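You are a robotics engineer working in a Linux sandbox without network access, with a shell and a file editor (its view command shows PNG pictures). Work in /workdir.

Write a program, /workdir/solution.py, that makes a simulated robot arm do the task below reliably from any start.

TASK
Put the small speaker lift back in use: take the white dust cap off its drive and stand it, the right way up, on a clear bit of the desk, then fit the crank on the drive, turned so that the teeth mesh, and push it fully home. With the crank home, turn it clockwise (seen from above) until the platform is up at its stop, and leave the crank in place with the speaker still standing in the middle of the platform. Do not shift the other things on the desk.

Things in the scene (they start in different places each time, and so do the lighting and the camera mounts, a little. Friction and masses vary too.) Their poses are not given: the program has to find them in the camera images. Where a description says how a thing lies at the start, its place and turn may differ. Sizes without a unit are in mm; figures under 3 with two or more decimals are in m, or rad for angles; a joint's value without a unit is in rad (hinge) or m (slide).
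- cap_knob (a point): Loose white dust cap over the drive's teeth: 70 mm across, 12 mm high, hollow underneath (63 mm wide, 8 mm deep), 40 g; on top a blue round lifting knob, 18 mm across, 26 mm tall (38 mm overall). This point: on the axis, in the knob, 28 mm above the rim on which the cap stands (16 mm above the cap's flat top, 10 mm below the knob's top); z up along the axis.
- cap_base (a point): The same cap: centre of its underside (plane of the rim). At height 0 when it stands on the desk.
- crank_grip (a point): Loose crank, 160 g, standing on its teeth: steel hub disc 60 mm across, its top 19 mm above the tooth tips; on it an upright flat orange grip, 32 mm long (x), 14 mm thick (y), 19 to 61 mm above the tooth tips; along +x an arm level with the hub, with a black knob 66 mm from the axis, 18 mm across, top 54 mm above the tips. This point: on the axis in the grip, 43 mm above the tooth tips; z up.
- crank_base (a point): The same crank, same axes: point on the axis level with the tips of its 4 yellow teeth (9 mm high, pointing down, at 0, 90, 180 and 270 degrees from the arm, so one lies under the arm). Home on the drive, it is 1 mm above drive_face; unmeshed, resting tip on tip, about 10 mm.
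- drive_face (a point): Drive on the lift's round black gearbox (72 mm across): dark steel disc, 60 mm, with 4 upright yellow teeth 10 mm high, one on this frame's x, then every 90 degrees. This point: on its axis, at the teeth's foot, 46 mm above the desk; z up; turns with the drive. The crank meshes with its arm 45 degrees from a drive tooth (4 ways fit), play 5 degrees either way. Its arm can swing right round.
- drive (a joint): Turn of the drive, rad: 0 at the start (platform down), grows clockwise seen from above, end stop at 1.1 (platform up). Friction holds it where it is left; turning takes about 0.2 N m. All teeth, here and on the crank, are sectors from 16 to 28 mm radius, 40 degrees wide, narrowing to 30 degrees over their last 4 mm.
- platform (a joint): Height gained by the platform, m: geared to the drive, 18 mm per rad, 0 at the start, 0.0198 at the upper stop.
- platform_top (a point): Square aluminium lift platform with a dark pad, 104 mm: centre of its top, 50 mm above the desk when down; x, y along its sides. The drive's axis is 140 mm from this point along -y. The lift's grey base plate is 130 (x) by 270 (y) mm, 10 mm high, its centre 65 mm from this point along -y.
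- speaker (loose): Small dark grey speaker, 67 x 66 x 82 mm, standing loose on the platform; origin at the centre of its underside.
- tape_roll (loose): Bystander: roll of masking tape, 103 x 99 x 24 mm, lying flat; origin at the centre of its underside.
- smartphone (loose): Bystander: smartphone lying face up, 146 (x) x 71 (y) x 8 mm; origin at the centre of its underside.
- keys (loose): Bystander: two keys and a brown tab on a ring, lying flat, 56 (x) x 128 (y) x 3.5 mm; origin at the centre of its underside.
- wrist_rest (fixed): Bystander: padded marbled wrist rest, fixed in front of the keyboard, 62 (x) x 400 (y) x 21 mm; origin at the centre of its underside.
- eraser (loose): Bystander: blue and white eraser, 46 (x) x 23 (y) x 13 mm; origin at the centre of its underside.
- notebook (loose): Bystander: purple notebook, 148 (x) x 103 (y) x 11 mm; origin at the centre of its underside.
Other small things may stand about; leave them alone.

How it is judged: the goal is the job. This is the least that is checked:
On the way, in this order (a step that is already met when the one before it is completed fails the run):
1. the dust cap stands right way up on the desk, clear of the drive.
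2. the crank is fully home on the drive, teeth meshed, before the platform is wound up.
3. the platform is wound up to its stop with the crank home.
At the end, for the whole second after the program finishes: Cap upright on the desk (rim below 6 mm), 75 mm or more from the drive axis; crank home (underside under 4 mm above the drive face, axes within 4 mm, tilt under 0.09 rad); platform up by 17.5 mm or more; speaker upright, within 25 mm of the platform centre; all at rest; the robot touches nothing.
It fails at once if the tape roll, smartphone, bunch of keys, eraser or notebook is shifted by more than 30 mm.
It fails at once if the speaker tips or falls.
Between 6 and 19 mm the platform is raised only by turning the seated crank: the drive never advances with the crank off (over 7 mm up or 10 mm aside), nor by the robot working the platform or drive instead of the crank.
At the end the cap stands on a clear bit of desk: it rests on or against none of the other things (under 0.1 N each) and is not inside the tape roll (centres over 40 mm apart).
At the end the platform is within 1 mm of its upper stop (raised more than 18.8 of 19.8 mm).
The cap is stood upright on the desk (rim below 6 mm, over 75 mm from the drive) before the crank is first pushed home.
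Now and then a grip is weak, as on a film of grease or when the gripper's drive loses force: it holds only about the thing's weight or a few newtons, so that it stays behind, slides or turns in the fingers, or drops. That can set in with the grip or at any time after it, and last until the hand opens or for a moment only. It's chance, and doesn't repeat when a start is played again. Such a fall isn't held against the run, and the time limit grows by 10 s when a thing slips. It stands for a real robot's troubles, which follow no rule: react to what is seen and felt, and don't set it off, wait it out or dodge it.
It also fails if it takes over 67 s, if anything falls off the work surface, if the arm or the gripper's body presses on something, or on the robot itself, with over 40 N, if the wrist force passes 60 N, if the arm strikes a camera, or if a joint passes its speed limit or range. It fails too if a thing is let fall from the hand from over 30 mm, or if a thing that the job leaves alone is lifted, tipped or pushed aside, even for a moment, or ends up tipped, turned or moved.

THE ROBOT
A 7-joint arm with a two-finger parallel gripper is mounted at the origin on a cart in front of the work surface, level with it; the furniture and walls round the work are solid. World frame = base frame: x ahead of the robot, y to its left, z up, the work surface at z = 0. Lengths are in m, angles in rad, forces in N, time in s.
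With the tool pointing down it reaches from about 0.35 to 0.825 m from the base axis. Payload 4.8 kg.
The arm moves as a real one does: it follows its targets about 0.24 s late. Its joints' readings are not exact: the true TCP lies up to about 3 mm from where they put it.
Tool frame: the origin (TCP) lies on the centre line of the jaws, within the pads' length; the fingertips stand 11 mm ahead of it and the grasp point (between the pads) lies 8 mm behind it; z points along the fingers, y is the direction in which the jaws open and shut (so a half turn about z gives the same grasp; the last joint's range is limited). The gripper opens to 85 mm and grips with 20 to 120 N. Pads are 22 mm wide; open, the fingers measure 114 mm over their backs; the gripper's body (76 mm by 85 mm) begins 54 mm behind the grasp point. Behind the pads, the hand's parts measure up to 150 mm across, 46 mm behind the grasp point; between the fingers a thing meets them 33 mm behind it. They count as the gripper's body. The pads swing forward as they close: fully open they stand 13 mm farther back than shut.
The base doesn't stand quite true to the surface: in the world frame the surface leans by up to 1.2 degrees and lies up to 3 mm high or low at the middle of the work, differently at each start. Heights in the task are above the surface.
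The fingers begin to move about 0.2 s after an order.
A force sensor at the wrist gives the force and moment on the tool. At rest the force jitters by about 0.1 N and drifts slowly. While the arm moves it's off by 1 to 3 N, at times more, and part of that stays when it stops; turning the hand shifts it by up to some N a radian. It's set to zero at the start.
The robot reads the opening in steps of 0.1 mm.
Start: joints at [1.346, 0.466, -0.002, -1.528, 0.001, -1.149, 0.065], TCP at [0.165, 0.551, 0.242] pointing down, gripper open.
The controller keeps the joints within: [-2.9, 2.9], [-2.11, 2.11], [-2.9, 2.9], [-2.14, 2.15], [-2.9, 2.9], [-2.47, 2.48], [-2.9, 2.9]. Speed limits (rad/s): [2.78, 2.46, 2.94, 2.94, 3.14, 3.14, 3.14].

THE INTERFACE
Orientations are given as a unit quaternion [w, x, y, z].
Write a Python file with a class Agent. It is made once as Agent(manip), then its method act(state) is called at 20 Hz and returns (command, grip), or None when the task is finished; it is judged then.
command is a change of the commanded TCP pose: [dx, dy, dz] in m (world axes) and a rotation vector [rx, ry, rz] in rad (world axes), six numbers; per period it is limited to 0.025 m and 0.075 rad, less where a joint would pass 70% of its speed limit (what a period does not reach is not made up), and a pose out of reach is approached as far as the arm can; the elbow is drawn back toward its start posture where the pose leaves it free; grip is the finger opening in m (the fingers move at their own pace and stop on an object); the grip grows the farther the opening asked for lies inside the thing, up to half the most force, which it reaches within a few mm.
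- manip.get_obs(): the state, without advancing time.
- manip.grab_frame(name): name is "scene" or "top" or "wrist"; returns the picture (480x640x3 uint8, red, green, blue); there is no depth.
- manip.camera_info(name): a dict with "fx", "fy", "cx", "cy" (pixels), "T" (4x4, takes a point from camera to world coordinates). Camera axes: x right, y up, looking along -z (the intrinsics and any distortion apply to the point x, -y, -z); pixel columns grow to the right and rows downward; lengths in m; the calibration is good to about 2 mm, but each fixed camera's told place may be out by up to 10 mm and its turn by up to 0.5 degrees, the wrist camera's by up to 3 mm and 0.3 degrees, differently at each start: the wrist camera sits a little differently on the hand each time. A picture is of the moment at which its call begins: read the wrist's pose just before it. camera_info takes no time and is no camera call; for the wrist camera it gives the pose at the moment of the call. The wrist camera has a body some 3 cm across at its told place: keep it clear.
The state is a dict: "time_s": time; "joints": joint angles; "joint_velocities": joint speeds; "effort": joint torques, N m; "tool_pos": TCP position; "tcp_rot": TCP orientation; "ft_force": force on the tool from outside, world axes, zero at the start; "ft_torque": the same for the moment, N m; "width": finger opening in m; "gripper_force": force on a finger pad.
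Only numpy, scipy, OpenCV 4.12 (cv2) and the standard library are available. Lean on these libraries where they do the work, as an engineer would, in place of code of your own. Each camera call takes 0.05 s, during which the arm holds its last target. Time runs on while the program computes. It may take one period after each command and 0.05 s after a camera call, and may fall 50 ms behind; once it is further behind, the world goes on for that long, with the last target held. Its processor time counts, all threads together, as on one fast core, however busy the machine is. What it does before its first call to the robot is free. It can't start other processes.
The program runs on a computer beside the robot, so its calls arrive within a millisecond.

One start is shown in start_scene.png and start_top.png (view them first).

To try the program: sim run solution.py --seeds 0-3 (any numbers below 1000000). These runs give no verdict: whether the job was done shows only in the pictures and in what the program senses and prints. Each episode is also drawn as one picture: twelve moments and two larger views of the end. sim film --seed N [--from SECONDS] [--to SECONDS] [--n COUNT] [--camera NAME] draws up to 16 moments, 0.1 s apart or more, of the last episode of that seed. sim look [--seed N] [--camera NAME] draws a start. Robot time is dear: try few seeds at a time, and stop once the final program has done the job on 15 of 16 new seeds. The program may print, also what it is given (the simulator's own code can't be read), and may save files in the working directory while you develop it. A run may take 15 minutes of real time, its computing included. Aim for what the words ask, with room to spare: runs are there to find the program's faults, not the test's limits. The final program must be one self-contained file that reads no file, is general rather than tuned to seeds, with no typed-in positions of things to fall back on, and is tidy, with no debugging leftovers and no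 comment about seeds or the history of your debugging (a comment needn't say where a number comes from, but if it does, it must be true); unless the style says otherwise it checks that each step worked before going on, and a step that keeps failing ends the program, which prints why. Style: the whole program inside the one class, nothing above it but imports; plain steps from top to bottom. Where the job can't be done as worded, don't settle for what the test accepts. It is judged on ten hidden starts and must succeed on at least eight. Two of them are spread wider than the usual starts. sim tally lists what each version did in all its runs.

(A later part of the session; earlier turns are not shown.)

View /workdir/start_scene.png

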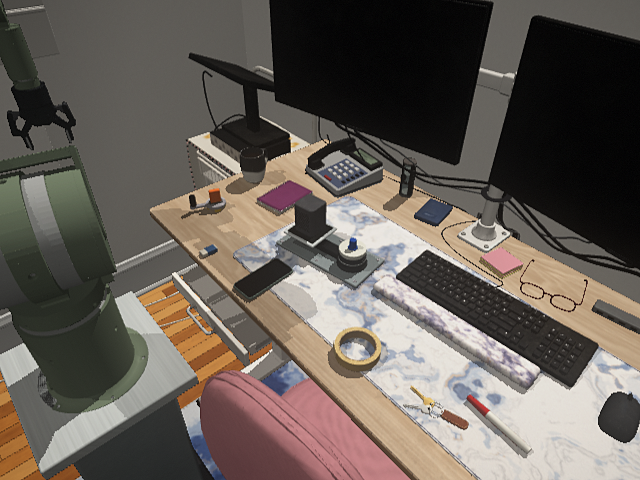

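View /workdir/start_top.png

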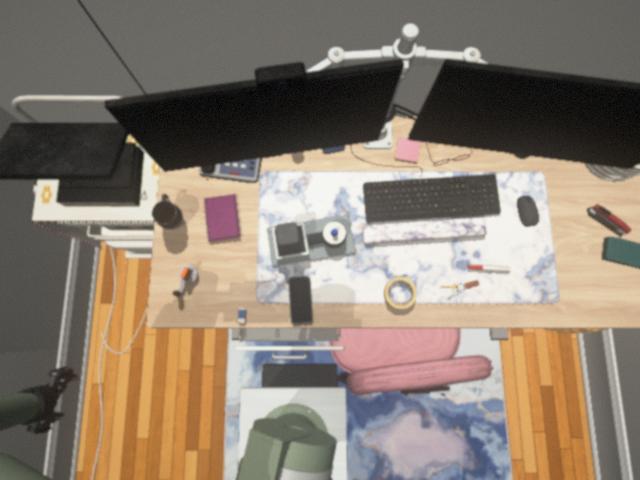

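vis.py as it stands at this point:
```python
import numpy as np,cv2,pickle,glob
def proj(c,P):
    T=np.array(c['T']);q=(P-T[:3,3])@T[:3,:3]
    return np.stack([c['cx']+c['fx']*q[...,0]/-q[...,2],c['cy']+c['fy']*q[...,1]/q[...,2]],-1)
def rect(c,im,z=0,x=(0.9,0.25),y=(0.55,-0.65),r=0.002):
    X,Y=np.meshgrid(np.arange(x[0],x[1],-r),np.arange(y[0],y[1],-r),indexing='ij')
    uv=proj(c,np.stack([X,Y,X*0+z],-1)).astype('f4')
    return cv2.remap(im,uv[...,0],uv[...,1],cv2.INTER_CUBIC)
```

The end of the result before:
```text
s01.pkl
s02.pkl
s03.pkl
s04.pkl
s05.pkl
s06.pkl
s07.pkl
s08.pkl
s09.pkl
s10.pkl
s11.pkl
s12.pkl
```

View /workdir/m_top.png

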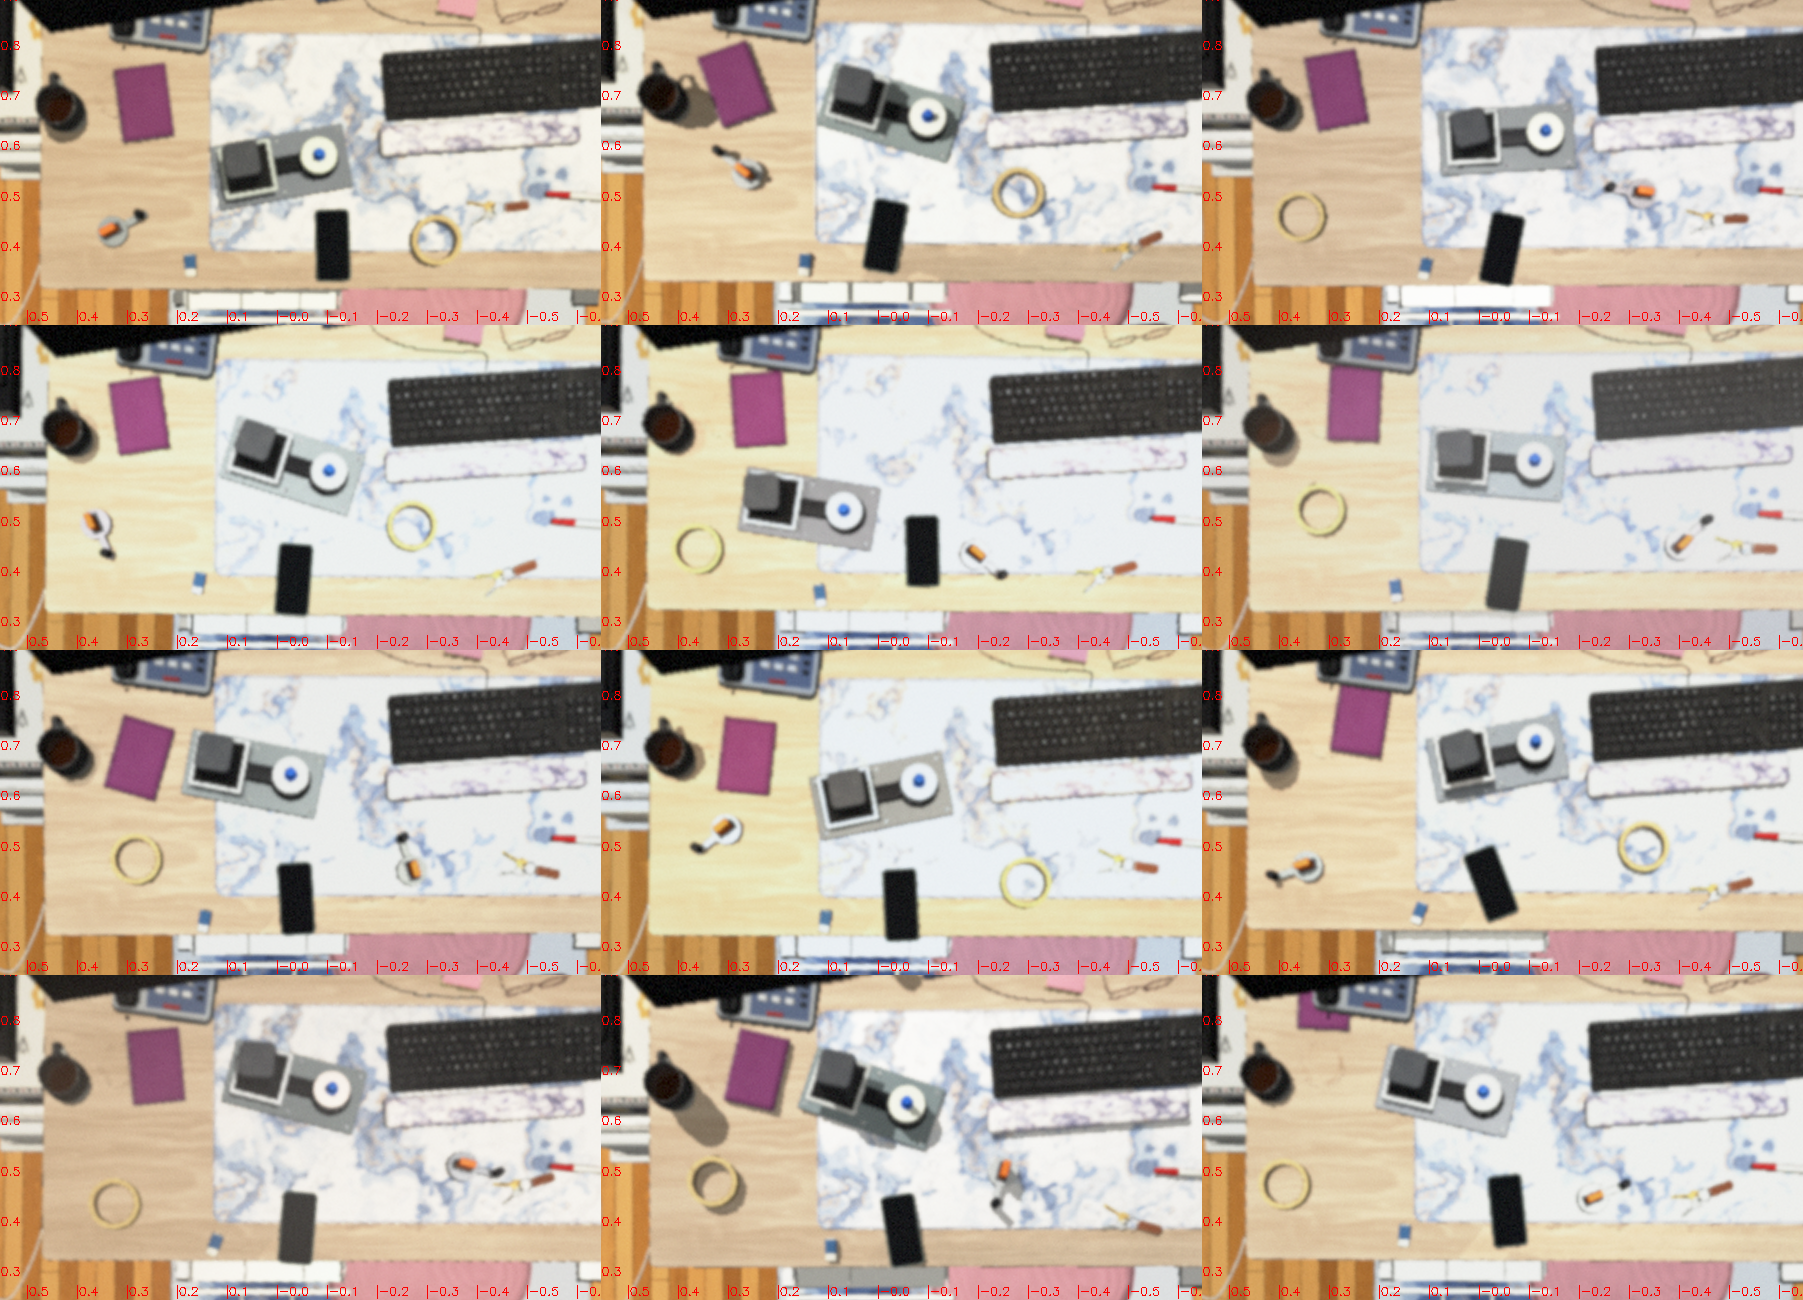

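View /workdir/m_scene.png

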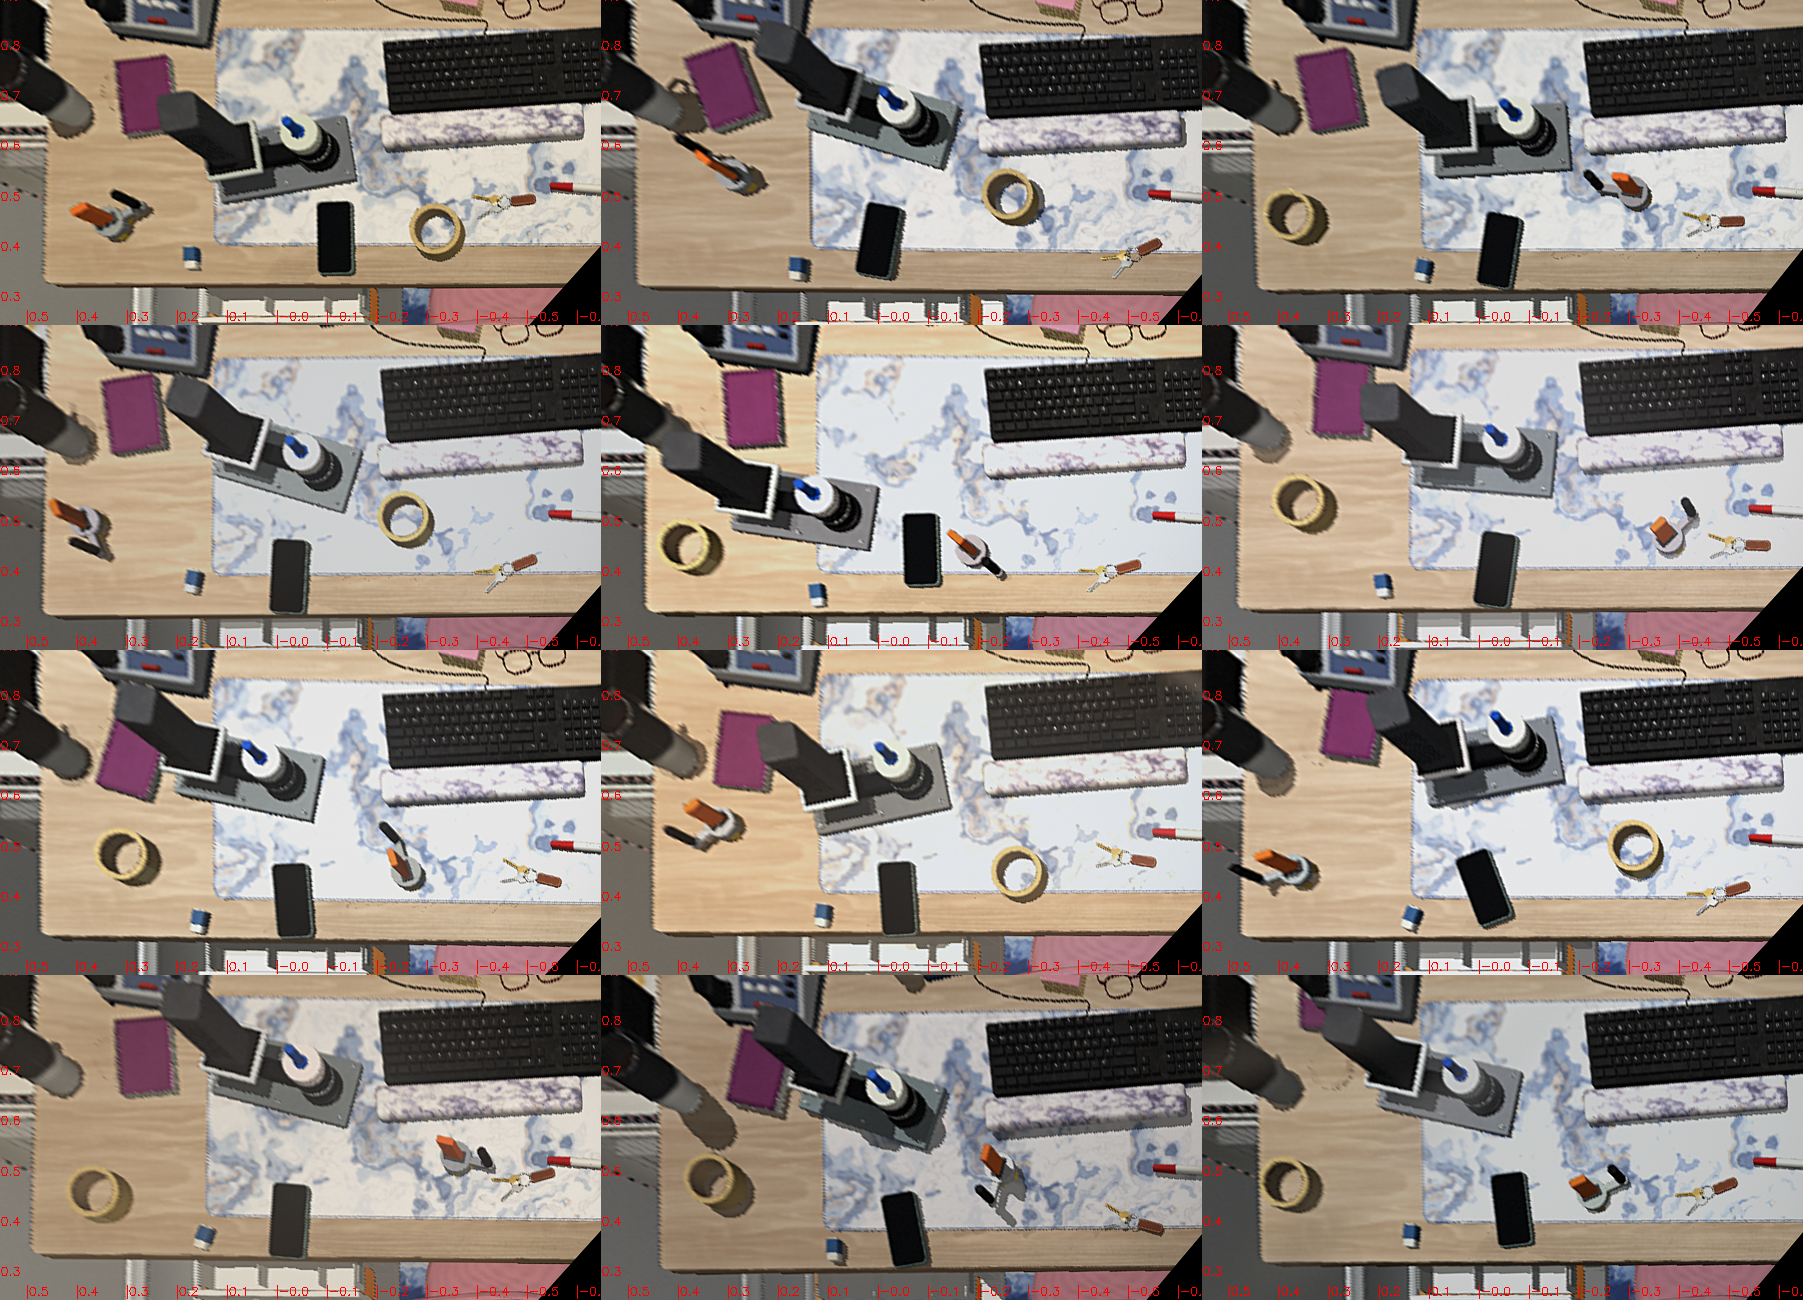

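```bash
cd /workdir; cat > coarse.py <<'E'
from vis import *
def scores(im):
    r,g,b=np.moveaxis(im.astype('f4'),-1,0)
    blue=(b-np.maximum(r,g))/(b+40)
    orange=np.minimum(r-g,2*(g-b))/(r+40)
    return blue,orange
for f in sorted(glob.glob('st/*')):
    d=pickle.load(open(f,'rb'))
    out=[]
    for k,z in ((0,.075),(1,.05)):
        S=[cv2.GaussianBlur(scores(rect(*d[c],z=z,x=(.85,.3),y=(.6,-.6)))[k],(0,0),2.5) for c in ('top','scene')]
        s=np.minimum(S[0],cv2.dilate(S[1],np.ones((21,21))))+.2*S[0]
        for j in range(3):
            i=np.unravel_index(s.argmax(),s.shape)
            out.append('(%.3f %.3f) %.2f'%(.85-i[0]*.002,.6-i[1]*.002,s[i])); cv2.circle(s,(int(i[1]),int(i[0])),25,0,-1)
        out.append('|')
    print(f,*out)
E
python3 coarse.py
cat > probe2.py <<'E'
import numpy as np, cv2, pickle, sys
from scipy.spatial.transform import Rotation as R
sys.path.insert(0,'/workdir')
from vis import rect
class Agent:
    def __init__(s,m):
        s.m=m; s.st=m.get_obs(); s.p=np.array(s.st['tool_pos']); s.R=R.from_quat(s.st['tcp_rot'],scalar_first=True)
        x=s.R.apply([1,0,0]); s.yaw=np.arctan2(x[1],x[0]); s.g=.085; s.gen=s.run(); s.log=[]; s.shots=[]
    def act(s,st):
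        s.st=st; s.log.append((dict(st),s.p.copy(),s.yaw)); return next(s.gen,None)
    def step(s,p,yaw):
        Rn=R.from_euler('z',yaw)*R.from_euler('x',np.pi)
        c=np.r_[p-s.p,(Rn*s.R.inv()).as_rotvec()]; s.p=np.array(p); s.R=Rn; s.yaw=yaw
        return c,s.g
    def move(s,p,yaw,w=12,v=.4):
        p=np.array(p);p0=s.p.copy();y0=s.yaw
        n=int(max(np.linalg.norm(p-p0)/v*1.57,abs(yaw-y0)/1.4*1.57,.4)*20)+1
        for i in range(1,n+1):
            u=.5-.5*np.cos(np.pi*i/n); yield s.step(p0+u*(p-p0),y0+u*(yaw-y0))
        for i in range(w): yield s.step(p,yaw)
    def shot(s,name):
        s.shots.append((name,s.m.get_obs(),s.m.camera_info('wrist'),s.m.grab_frame('wrist')))
    def run(s):
        d={c:(s.m.camera_info(c),s.m.grab_frame(c)) for c in ('top','scene')}
        P=[]
        for k,z in ((0,.075),(1,.05)):
            S=[]
            for c in d:
                r,g,b=np.moveaxis(rect(*d[c],z=z,x=(.85,.3),y=(.6,-.6)).astype('f4'),-1,0)
                S.append(cv2.GaussianBlur([(b-np.maximum(r,g))/(b+40),np.minimum(r-g,2*(g-b))/(r+40)][k],(0,0),2.5))
            q=np.minimum(S[0],cv2.dilate(S[1],np.ones((21,21))))+.2*S[0]
            i=np.unravel_index(q.argmax(),q.shape);P.append(np.array([.85-i[0]*.002,.6-i[1]*.002]))
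        print(P)
        def view(c,z,yaw,off=.03): return np.r_[c-off*np.array([np.cos(yaw),np.sin(yaw)]),z]
        s.shot('start')
        yield from s.move(np.r_[P[1],.24],0,0)
        for z,yaw in ((.13,0),(.13,1.57)):
            yield from s.move(view(P[1],z,yaw),yaw); s.shot('crank')
        yield from s.move(np.r_[P[1],.24],1.57,0)
        yield from s.move(view(P[0],.22,1.57),1.57); s.shot('cap')
        for z,yaw in ((.16,1.57),(.16,0),(.16,-1.57)):
            yield from s.move(view(P[0],z,yaw),yaw); s.shot('cap')
        pickle.dump((s.shots,s.log),open('w.pkl','wb'))
E
for s in 4 11; do sim run probe2.py --seeds $s; mv w.pkl w$s.pkl; done
python3 -c "
from vis import *
o=[]
for s in (4,11):
    sh,log=pickle.load(open(f'w{s}.pkl','rb')); o+=[sh[i][3] for i in (1,2,3,4,5,6)]
cv2.imwrite('m.png',np.vstack([np.hstack(o[i:i+3]) for i in range(0,12,3)])[...,::-1])
np.set_printoptions(precision=3,suppress=True,linewidth=200)
for st,p,y in log[::3]: print('%.2f'%st['time_s'],p,(st['tool_pos']-p)*1e3,st['ft_force'],st['ft_torque'],'%.2f'%y,st['joints'][[0,2,4,6]])
"
```

View /workdir/m.png

```text
st/s01.pkl (0.578 -0.086) 0.34 (0.804 0.156) 0.13 (0.816 0.206) 0.08 | (0.436 0.320) 0.43 (0.484 -0.476) 0.28 (0.302 0.290) 0.19 |
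st/s02.pkl (0.650 -0.102) 0.37 (0.822 0.160) 0.17 (0.832 0.222) 0.17 | (0.546 0.248) 0.37 (0.320 0.282) 0.18 (0.318 0.212) 0.17 |
st/s03.pkl (0.622 -0.134) 0.33 (0.812 0.144) 0.18 (0.818 0.208) 0.16 | (0.510 -0.326) 0.39 (0.454 -0.508) 0.21 (0.310 0.272) 0.17 |
st/s04.pkl (0.594 -0.104) 0.35 (0.802 0.142) 0.20 (0.814 0.210) 0.18 | (0.498 0.350) 0.32 (0.414 -0.488) 0.28 (0.312 0.280) 0.18 |
st/s05.pkl (0.518 0.058) 0.36 (0.808 0.138) 0.21 (0.820 0.210) 0.21 | (0.442 -0.192) 0.27 (0.410 -0.488) 0.27 (0.316 0.218) 0.18 |
st/s06.pkl (0.616 -0.112) 0.31 (0.822 0.220) 0.16 (0.812 0.154) 0.16 | (0.456 -0.396) 0.22 (0.448 -0.550) 0.20 (0.302 0.274) 0.17 |
st/s07.pkl (0.634 -0.032) 0.40 (0.818 0.148) 0.19 (0.828 0.214) 0.17 | (0.458 -0.268) 0.30 (0.318 0.284) 0.17 (0.314 0.214) 0.17 |
st/s08.pkl (0.622 -0.084) 0.35 (0.812 0.156) 0.20 (0.828 0.204) 0.17 | (0.538 0.290) 0.31 (0.458 -0.528) 0.24 (0.316 0.280) 0.19 |
st/s09.pkl (0.696 -0.112) 0.34 (0.820 0.144) 0.18 (0.830 0.220) 0.18 | (0.464 0.330) 0.32 (0.424 -0.516) 0.21 (0.320 0.284) 0.17 |
st/s10.pkl (0.656 -0.112) 0.31 (0.822 0.216) 0.13 (0.814 0.166) 0.12 | (0.516 -0.372) 0.38 (0.486 -0.524) 0.24 (0.318 0.290) 0.18 |
st/s11.pkl (0.626 -0.060) 0.40 (0.794 0.144) 0.17 (0.810 0.200) 0.14 | (0.502 -0.248) 0.42 (0.388 -0.536) 0.28 (0.302 0.206) 0.18 |
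st/s12.pkl (0.646 -0.014) 0.35 (0.814 0.154) 0.18 (0.826 0.206) 0.15 | (0.448 -0.222) 0.27 (0.468 -0.478) 0.25 (0.316 0.216) 0.16 |
seed 4: ran (15.6 s)
  peaks (forces smoothed over 0.04 s; joint_speed as a share of its limit): {'wrist_N': 1.85, 'joint_speed': 0.41}
  printed:
    [array([ 0.594, -0.104]), array([0.498, 0.35 ])]
seed 4 drawn, picture: /workdir/pics/film_26_4.png
1 run
seed 11: ran (16.35 s)
  peaks (forces smoothed over 0.04 s; joint_speed as a share of its limit): {'wrist_N': 1.79, 'joint_speed': 0.41}
  printed:
    [array([ 0.626, -0.06 ]), array([ 0.502, -0.248])]
seed 11 drawn, picture: /workdir/pics/film_27_11.png
1 run
0.00 [0.165 0.55  0.242] [0. 0. 0.] [0. 0. 0.] [ 0.001 -0.007 -0.005] 1.28 [ 1.346 -0.002  0.001  0.065]
0.30 [0.166 0.547 0.242] [-1.567  3.721  0.012] [0.031 0.011 0.075] [ 0.004 -0.006 -0.002] 1.27 [ 1.346 -0.002  0.001  0.065]
0.45 [0.171 0.536 0.242] [-6.018 14.576  1.19 ] [-0.118 -0.056  0.028] [ 0.021  0.005 -0.001] 1.26 [ 1.346 -0.002  0.001  0.065]
0.60 [0.179 0.517 0.242] [-10.289  24.832   1.008] [ 0.253  0.964 -0.105] [0.007 0.008 0.004] 1.23 [ 1.346 -0.012  0.003  0.065]
0.75 [0.189 0.492 0.241] [-14.497  33.953   0.791] [-0.228  0.073 -0.6  ] [0.013 0.012 0.001] 1.19 [ 1.34  -0.029  0.012  0.065]
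0.90 [0.202 0.461 0.241] [-17.732  43.694   1.381] [ 0.758 -0.514 -0.044] [ 0.015  0.014 -0.007] 1.14 [ 1.329 -0.053  0.022  0.065]
1.05 [0.218 0.424 0.241] [-21.204  53.063   1.774] [-0.817  0.695  0.283] [0.026 0.011 0.008] 1.08 [ 1.316 -0.082  0.032  0.065]
1.20 [0.236 0.381 0.241] [-24.45   61.535   2.03 ] [0.527 0.326 0.149] [ 0.014  0.01  -0.003] 1.01 [ 1.296 -0.118  0.042  0.059]
1.35 [0.256 0.335 0.241] [-27.144  68.762   2.328] [-0.439 -0.541 -0.707] [0.017 0.007 0.008] 0.93 [ 1.269 -0.16   0.051  0.048]
1.50 [0.277 0.285 0.241] [-29.316  74.697   2.616] [ 1.334 -0.265 -0.199] [0.004 0.015 0.   ] 0.85 [ 1.232 -0.207  0.057  0.029]
1.65 [0.299 0.232 0.241] [-30.993  79.242   2.822] [-0.645  0.5   -0.159] [ 0.009 -0.    -0.001] 0.77 [ 1.182 -0.259  0.062 -0.   ]
1.80 [0.322 0.178 0.241] [-32.213  82.42    2.921] [-0.249 -0.688  0.941] [0.001 0.002 0.006] 0.68 [ 1.118 -0.316  0.067 -0.044]
1.95 [0.345 0.124 0.241] [-33.015  84.257   2.886] [-0.343  0.331 -0.404] [-0.007 -0.003 -0.007] 0.60 [ 1.036 -0.376  0.075 -0.105]
2.10 [0.368 0.07  0.241] [-33.878  84.566   3.333] [0.287 0.138 2.046] [ 0.02  -0.026  0.006] 0.51 [ 0.936 -0.433  0.09  -0.182]
2.25 [0.39  0.018 0.241] [-38.489  81.71    1.012] [-1.285 -0.582  0.301] [-0.025  0.025  0.008] 0.43 [ 0.817 -0.481  0.113 -0.272]
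2.40 [ 0.411 -0.032  0.24 ] [-35.501  80.11    0.936] [ 0.739 -1.561  0.46 ] [-0.003 -0.016  0.005] 0.35 [ 0.682 -0.513  0.142 -0.363]
2.55 [ 0.431 -0.079  0.24 ] [-33.927  75.991   0.599] [-0.03  -0.227  1.486] [-0.007  0.002  0.005] 0.27 [ 0.539 -0.525  0.17  -0.443]
2.70 [ 0.448 -0.121  0.24 ] [-32.583  68.083   0.967] [ 0.227 -0.063  0.559] [-0.026  0.001  0.004] 0.20 [ 0.397 -0.525  0.194 -0.505]
2.85 [ 0.464 -0.158  0.24 ] [-30.442  59.813   1.47 ] [ 0.025 -0.499  1.348] [-0.014 -0.007  0.004] 0.14 [ 0.267 -0.511  0.211 -0.546]
3.00 [ 0.477 -0.19   0.24 ] [-27.297  51.515   1.579] [-0.194  0.831  0.286] [-0.012 -0.005  0.008] 0.09 [ 0.154 -0.489  0.222 -0.568]
3.15 [ 0.488 -0.215  0.24 ] [-23.792  41.809   1.634] [-0.644  0.72   0.719] [-0.016  0.    -0.003] 0.05 [ 0.059 -0.464  0.227 -0.576]
3.30 [ 0.496 -0.233  0.24 ] [-19.663  31.616   1.581] [-0.285 -0.145 -0.608] [-0.018 -0.01   0.002] 0.02 [-0.018 -0.439  0.228 -0.576]
3.45 [ 0.5   -0.244  0.24 ] [-14.594  21.922   1.294] [ 0.542 -0.253  0.836] [-0.018 -0.005  0.007] 0.01 [-0.077 -0.414  0.228 -0.569]
3.60 [ 0.502 -0.248  0.24 ] [-9.112 11.788  1.306] [-0.63  -0.471  0.287] [-0.02   0.012  0.004] 0.00 [-0.119 -0.39   0.222 -0.559]
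3.75 [ 0.494 -0.248  0.212] [ 4.841  4.047 28.437] [0.318 0.265 0.439] [-0.035 -0.042  0.008] 0.00 [-0.145 -0.365  0.208 -0.549]
3.90 [ 0.479 -0.248  0.158] [24.405 -0.322 72.379] [1.379 0.377 0.477] [-0.003 -0.072  0.01 ] 0.00 [-0.161 -0.346  0.203 -0.548]
4.05 [ 0.472 -0.248  0.13 ] [20.868 -3.181 61.184] [-0.458  0.519  0.388] [-0.02   0.008  0.003] 0.00 [-0.178 -0.328  0.203 -0.566]
4.20 [ 0.472 -0.248  0.13 ] [ 6.364 -1.46  21.744] [-1.796  0.527 -2.335] [0.017 0.028 0.006] 0.00 [-0.195 -0.308  0.21  -0.579]
4.35 [ 0.472 -0.248  0.13 ] [ 2.296 -0.777  6.206] [ 0.216 -0.056 -0.481] [ 0.001 -0.     0.   ] 0.00 [-0.207 -0.293  0.21  -0.582]
4.50 [ 0.472 -0.248  0.13 ] [1.898 1.134 1.371] [-0.462 -0.064  0.066] [-0.01  -0.004  0.002] 0.00 [-0.216 -0.28   0.21  -0.581]
4.65 [ 0.472 -0.248  0.13 ] [0.921 0.996 0.568] [-0.324  0.186  0.134] [-0.006  0.001  0.002] 0.00 [-0.224 -0.268  0.2   -0.574]
4.85 [ 0.473 -0.249  0.13 ] [0.333 1.034 1.511] [-0.075  0.353  0.244] [ 0.007 -0.005  0.01 ] 0.03 [-0.234 -0.255  0.188 -0.567]
5.00 [ 0.474 -0.25   0.13 ] [-1.274  2.078  0.979] [-0.319 -0.557  0.167] [ 0.014 -0.003  0.004] 0.11 [-0.242 -0.242  0.177 -0.575]
5.15 [ 0.476 -0.252  0.13 ] [-2.871  3.68   0.227] [-0.634  0.793  0.545] [ 0.013  0.001 -0.001] 0.23 [-0.259 -0.218  0.159 -0.619]
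5.30 [ 0.479 -0.255  0.13 ] [-4.082  4.876  0.287] [-0.707  0.054  0.248] [-0.007  0.004  0.008] 0.39 [-0.284 -0.186  0.134 -0.702]
5.45 [ 0.483 -0.259  0.13 ] [-4.907  5.787  0.469] [-0.271  0.411 -0.025] [ 0.003 -0.     0.002] 0.58 [-0.315 -0.145  0.104 -0.82 ]
5.60 [ 0.487 -0.263  0.13 ] [-5.112  6.207  0.545] [-0.805 -0.059  0.216] [ 0.013  0.013 -0.002] 0.78 [-0.352 -0.098  0.071 -0.968]
5.75 [ 0.491 -0.267  0.13 ] [-4.559  6.043  0.592] [-1.172 -0.836  0.144] [0.007 0.004 0.001] 0.99 [-0.39  -0.049  0.036 -1.135]
5.90 [ 0.494 -0.27   0.13 ] [-3.264  5.339  0.646] [0.253 0.446 0.283] [-0.003  0.002 -0.001] 1.18 [-0.429 -0.001  0.003 -1.31 ]
6.05 [ 0.498 -0.274  0.13 ] [-2.368  4.623  0.647] [-0.339 -0.74  -0.351] [0.003 0.006 0.003] 1.34 [-0.464  0.044 -0.027 -1.48 ]
6.20 [ 0.5   -0.276  0.13 ] [-1.904  3.887  0.369] [-0.276  0.107  0.321] [0.007 0.004 0.002] 1.46 [-0.494  0.081 -0.052 -1.635]
6.35 [ 0.501 -0.277  0.13 ] [-1.575  3.079 -0.143] [ 0.066 -1.017 -0.487] [ 0.005  0.001 -0.001] 1.54 [-0.516  0.11  -0.071 -1.764]
6.50 [ 0.502 -0.278  0.13 ] [-1.245  2.14  -0.468] [-0.789  0.13  -0.363] [-0.004  0.002  0.007] 1.57 [-0.53   0.127 -0.082 -1.856]
6.65 [ 0.502 -0.278  0.13 ] [-1.646  1.721 -0.547] [-0.035  0.187  0.053] [-0.016  0.009  0.003] 1.57 [-0.535  0.132 -0.086 -1.909]
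6.80 [ 0.502 -0.278  0.13 ] [-1.624  1.4    0.428] [ 0.267  0.391 -0.699] [0.027 0.    0.013] 1.57 [-0.534  0.131 -0.086 -1.931]
6.95 [ 0.502 -0.278  0.13 ] [-0.33  -2.644  3.022] [ 0.524 -0.146  0.215] [-0.006  0.001 -0.001] 1.57 [-0.531  0.123 -0.086 -1.942]
7.10 [ 0.502 -0.278  0.13 ] [-0.188 -1.337  1.932] [-0.247 -0.195  0.315] [0.012 0.003 0.001] 1.57 [-0.523  0.113 -0.078 -1.948]
7.30 [ 0.502 -0.27   0.158] [ -0.542  -6.797 -26.914] [ 0.038 -0.685  0.003] [-0.013 -0.01   0.001] 1.57 [-0.514  0.105 -0.07  -1.952]
7.45 [ 0.502 -0.255  0.212] [ -4.316 -15.668 -72.921] [-0.699 -0.147 -1.584] [-0.015  0.002 -0.   ] 1.57 [-0.505  0.1   -0.063 -1.953]
7.60 [ 0.502 -0.248  0.24 ] [ -3.071 -12.915 -61.67 ] [-0.539 -0.194 -0.771] [ 0.005 -0.002 -0.004] 1.57 [-0.487  0.099 -0.053 -1.944]
7.75 [ 0.512 -0.235  0.238] [ -8.022 -18.144 -15.847] [ 0.315 -0.241  2.269] [ 0.003 -0.004  0.003] 1.57 [-0.469  0.098 -0.046 -1.934]
7.90 [ 0.54  -0.199  0.234] [-30.301 -42.905   4.135] [-1.597 -1.532  0.288] [-0.039  0.05   0.004] 1.57 [-0.447  0.097 -0.044 -1.907]
8.05 [ 0.576 -0.154  0.228] [-49.363 -63.62    8.7  ] [-1.764 -2.442 -0.326] [-0.051  0.053  0.005] 1.57 [-0.398  0.1   -0.044 -1.847]
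8.20 [ 0.608 -0.113  0.223] [-50.423 -63.649   8.775] [ 0.339 -0.542 -0.048] [-0.007  0.     0.007] 1.57 [-0.33   0.118 -0.051 -1.763]
8.35 [ 0.625 -0.092  0.22 ] [-35.412 -43.898   5.449] [-0.065 -0.762 -0.667] [ 0.03  -0.03  -0.008] 1.57 [-0.261  0.137 -0.065 -1.679]
8.50 [ 0.626 -0.09   0.22 ] [-13.869 -14.718  -0.412] [ 1.073  0.407 -0.994] [ 0.074 -0.048  0.007] 1.57 [-0.212  0.15  -0.075 -1.622]
8.65 [ 0.626 -0.09   0.22 ] [-4.818 -3.688 -2.381] [0.32  0.01  0.094] [ 0.019 -0.016  0.004] 1.57 [-0.192  0.153 -0.083 -1.598]
8.80 [ 0.626 -0.09   0.22 ] [-1.571 -0.619 -0.098] [ 0.058 -0.415  0.483] [-0.005 -0.004 -0.008] 1.57 [-0.186  0.153 -0.084 -1.592]
8.95 [ 0.626 -0.09   0.22 ] [0.165 0.841 1.428] [-0.085 -0.313  0.185] [ 0.01  -0.001 -0.   ] 1.57 [-0.181  0.151 -0.084 -1.591]
9.15 [ 0.626 -0.09   0.213] [ 0.434 -1.093  9.947] [ 0.133 -0.506  0.287] [ 0.003  0.004 -0.002] 1.57 [-0.175  0.142 -0.084 -1.591]
9.30 [ 0.626 -0.09   0.185] [ 0.862 -1.546 35.401] [-1.072 -0.032  0.659] [-0.003  0.064 -0.011] 1.57 [-0.172  0.137 -0.084 -1.593]
9.45 [ 0.626 -0.09   0.162] [ 5.814 -1.024 41.519] [0.873 0.285 1.328] [-0.003 -0.019  0.004] 1.57 [-0.166  0.128 -0.08  -1.595]
9.60 [ 0.626 -0.09   0.16 ] [ 1.008 -0.261 15.109] [-0.164  0.412 -0.442] [ 0.003 -0.005  0.002] 1.57 [-0.161  0.12  -0.078 -1.596]
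9.75 [ 0.626 -0.09   0.16 ] [-1.094  0.426  1.047] [-0.387  0.419 -0.465] [ 0.008  0.007 -0.001] 1.57 [-0.157  0.114 -0.075 -1.597]
9.90 [ 0.626 -0.09   0.16 ] [0.153 0.326 0.317] [-0.313 -0.276  0.326] [ 0.001 -0.005  0.007] 1.57 [-0.154  0.109 -0.073 -1.599]
10.05 [ 0.626 -0.09   0.16 ] [0.24  0.345 0.297] [-0.254 -0.081  0.295] [0.008 0.001 0.011] 1.57 [-0.152  0.106 -0.07  -1.601]
10.25 [ 0.626 -0.09   0.16 ] [0.106 0.179 0.401] [-0.074 -0.196  0.519] [ 0.004 -0.002  0.002] 1.56 [-0.149  0.101 -0.067 -1.603]
10.40 [ 0.625 -0.089  0.16 ] [ 0.811 -0.755  0.501] [ 0.25  -0.165  0.238] [ 0.001 -0.004 -0.005] 1.50 [-0.146  0.097 -0.064 -1.598]
10.55 [ 0.622 -0.086  0.16 ] [ 1.667 -2.188  0.847] [ 0.638 -0.093 -0.182] [-0.001  0.002  0.002] 1.39 [-0.137  0.084 -0.056 -1.558]
10.70 [ 0.62  -0.084  0.16 ] [ 2.572 -3.451  1.55 ] [0.042 0.014 0.355] [-0.002  0.001 -0.001] 1.24 [-0.12   0.062 -0.041 -1.481]
10.85 [ 0.616 -0.08   0.16 ] [ 3.453 -4.448  2.676] [-0.259 -0.667 -0.269] [ 0.002 -0.007 -0.006] 1.05 [-0.097  0.032 -0.02  -1.365]
11.00 [ 0.612 -0.076  0.16 ] [ 3.888 -5.123  2.967] [ 0.243  0.62  -0.036] [-0.003  0.003  0.006] 0.85 [-0.069 -0.005  0.005 -1.217]
11.15 [ 0.608 -0.072  0.16 ] [ 3.948 -5.401  2.56 ] [-0.172  0.722 -0.414] [ 0.011 -0.003 -0.002] 0.65 [-0.037 -0.046  0.033 -1.046]
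11.30 [ 0.605 -0.069  0.16 ] [ 3.949 -5.288  2.444] [ 0.395  0.356 -0.215] [ 0.006 -0.002 -0.003] 0.45 [-0.005 -0.087  0.062 -0.864]
11.45 [ 0.601 -0.065  0.16 ] [ 3.957 -4.799  2.707] [-0.834 -0.069 -0.204] [0.001 0.    0.002] 0.28 [ 0.026 -0.126  0.09  -0.682]
11.60 [ 0.599 -0.063  0.16 ] [ 3.962 -3.937  3.167] [-0.364 -0.01  -0.5  ] [ 0.001 -0.003  0.001] 0.14 [ 0.053 -0.16   0.114 -0.514]
11.75 [ 0.597 -0.061  0.16 ] [ 4.029 -2.755  3.817] [1.005 0.031 0.422] [-0.001  0.001  0.001] 0.05 [ 0.075 -0.186  0.133 -0.37 ]
11.90 [ 0.596 -0.06   0.16 ] [ 4.206 -1.333  4.671] [-0.475  0.135  0.414] [ 0.002  0.006 -0.001] 0.00 [ 0.089 -0.202  0.144 -0.26 ]
12.05 [ 0.596 -0.06   0.16 ] [ 2.789 -0.024  4.082] [-0.578  0.661  0.164] [0.019 0.006 0.007] 0.00 [ 0.094 -0.207  0.148 -0.191]
12.20 [ 0.596 -0.06   0.16 ] [0.918 0.358 2.493] [-0.294 -0.405  0.243] [-0.035  0.003  0.002] 0.00 [ 0.094 -0.206  0.148 -0.158]
12.35 [ 0.596 -0.06   0.16 ] [ 0.107  3.755 -0.373] [-0.172  0.167  0.394] [ 0.01  -0.004 -0.003] 0.00 [ 0.091 -0.194  0.142 -0.143]
12.50 [ 0.596 -0.06   0.16 ] [-0.389  2.28  -1.6  ] [-0.576  0.044  0.126] [-0.001 -0.007  0.014] 0.00 [ 0.082 -0.181  0.131 -0.134]
12.70 [ 0.596 -0.06   0.16 ] [-0.154  0.341  0.473] [-0.27  -0.033 -0.266] [-0.005 -0.004  0.006] -0.01 [ 0.071 -0.168  0.12  -0.126]
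12.85 [ 0.597 -0.059  0.16 ] [-0.931 -0.821  1.365] [-0.46   0.468 -0.102] [-0.001  0.003  0.004] -0.07 [ 0.068 -0.162  0.115 -0.112]
13.00 [ 0.6   -0.056  0.16 ] [-2.894 -2.654  1.31 ] [-0.776  0.152  0.356] [ 0.009 -0.001  0.013] -0.18 [ 0.067 -0.161  0.114 -0.067]
13.15 [ 0.602 -0.054  0.16 ] [-6.036 -5.686  1.344] [-0.797  0.161  0.156] [0.011 0.021 0.005] -0.33 [ 0.07  -0.163  0.114  0.017]
13.30 [ 0.606 -0.05   0.16 ] [-6.9   -8.584  1.918] [-0.614 -0.146  0.217] [ 0.004 -0.006  0.011] -0.52 [ 0.082 -0.18   0.123  0.141]
13.45 [ 0.61  -0.046  0.16 ] [-7.49  -9.324  1.666] [-0.069  0.929 -0.229] [-0.009  0.     0.009] -0.72 [ 0.1   -0.202  0.14   0.297]
13.60 [ 0.614 -0.042  0.16 ] [-8.089 -9.708  1.081] [-1.467  0.324  0.128] [0.001 0.004 0.003] -0.92 [ 0.12  -0.227  0.161  0.476]
13.75 [ 0.617 -0.039  0.16 ] [-8.07  -9.766  0.89 ] [-1.061  0.385  0.328] [-0.002 -0.002  0.006] -1.12 [ 0.141 -0.253  0.182  0.667]
13.90 [ 0.621 -0.035  0.16 ] [-7.59  -9.394  0.739] [ 0.563  0.821 -0.018] [ 0.003  0.003 -0.004] -1.29 [ 0.159 -0.277  0.202  0.857]
14.05 [ 0.623 -0.033  0.16 ] [-6.732 -8.635  0.544] [-1.226  1.001  1.003] [-0.005 -0.002  0.007] -1.43 [ 0.174 -0.296  0.218  1.033]
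14.20 [ 0.625 -0.031  0.16 ] [-5.529 -7.538  0.375] [-0.391  0.042 -0.108] [ 0.004 -0.002  0.002] -1.52 [ 0.184 -0.309  0.229  1.185]
14.35 [ 0.626 -0.03   0.16 ] [-4.067 -6.169  0.262] [-0.528  1.243 -0.506] [0.015 0.001 0.008] -1.57 [ 0.189 -0.313  0.233  1.302]
14.50 [ 0.626 -0.03   0.16 ] [-3.022 -5.679  0.596] [ 0.096 -0.182  0.401] [-0.031  0.007 -0.002] -1.57 [ 0.189 -0.313  0.233  1.376]
14.65 [ 0.626 -0.03   0.16 ] [-2.642 -0.403 -1.272] [-0.183  1.246  0.452] [ 0.007  0.006 -0.003] -1.57 [ 0.188 -0.3    0.229  1.413]
14.80 [ 0.626 -0.03   0.16 ] [-1.572  1.18  -2.601] [-0.111  0.929  0.106] [ 0.011 -0.008 -0.   ] -1.57 [ 0.181 -0.283  0.214  1.431]
14.95 [ 0.626 -0.03   0.16 ] [ 0.638  0.609 -0.008] [0.328 0.66  0.387] [-0.003  0.001  0.006] -1.57 [ 0.171 -0.266  0.2    1.443]
```

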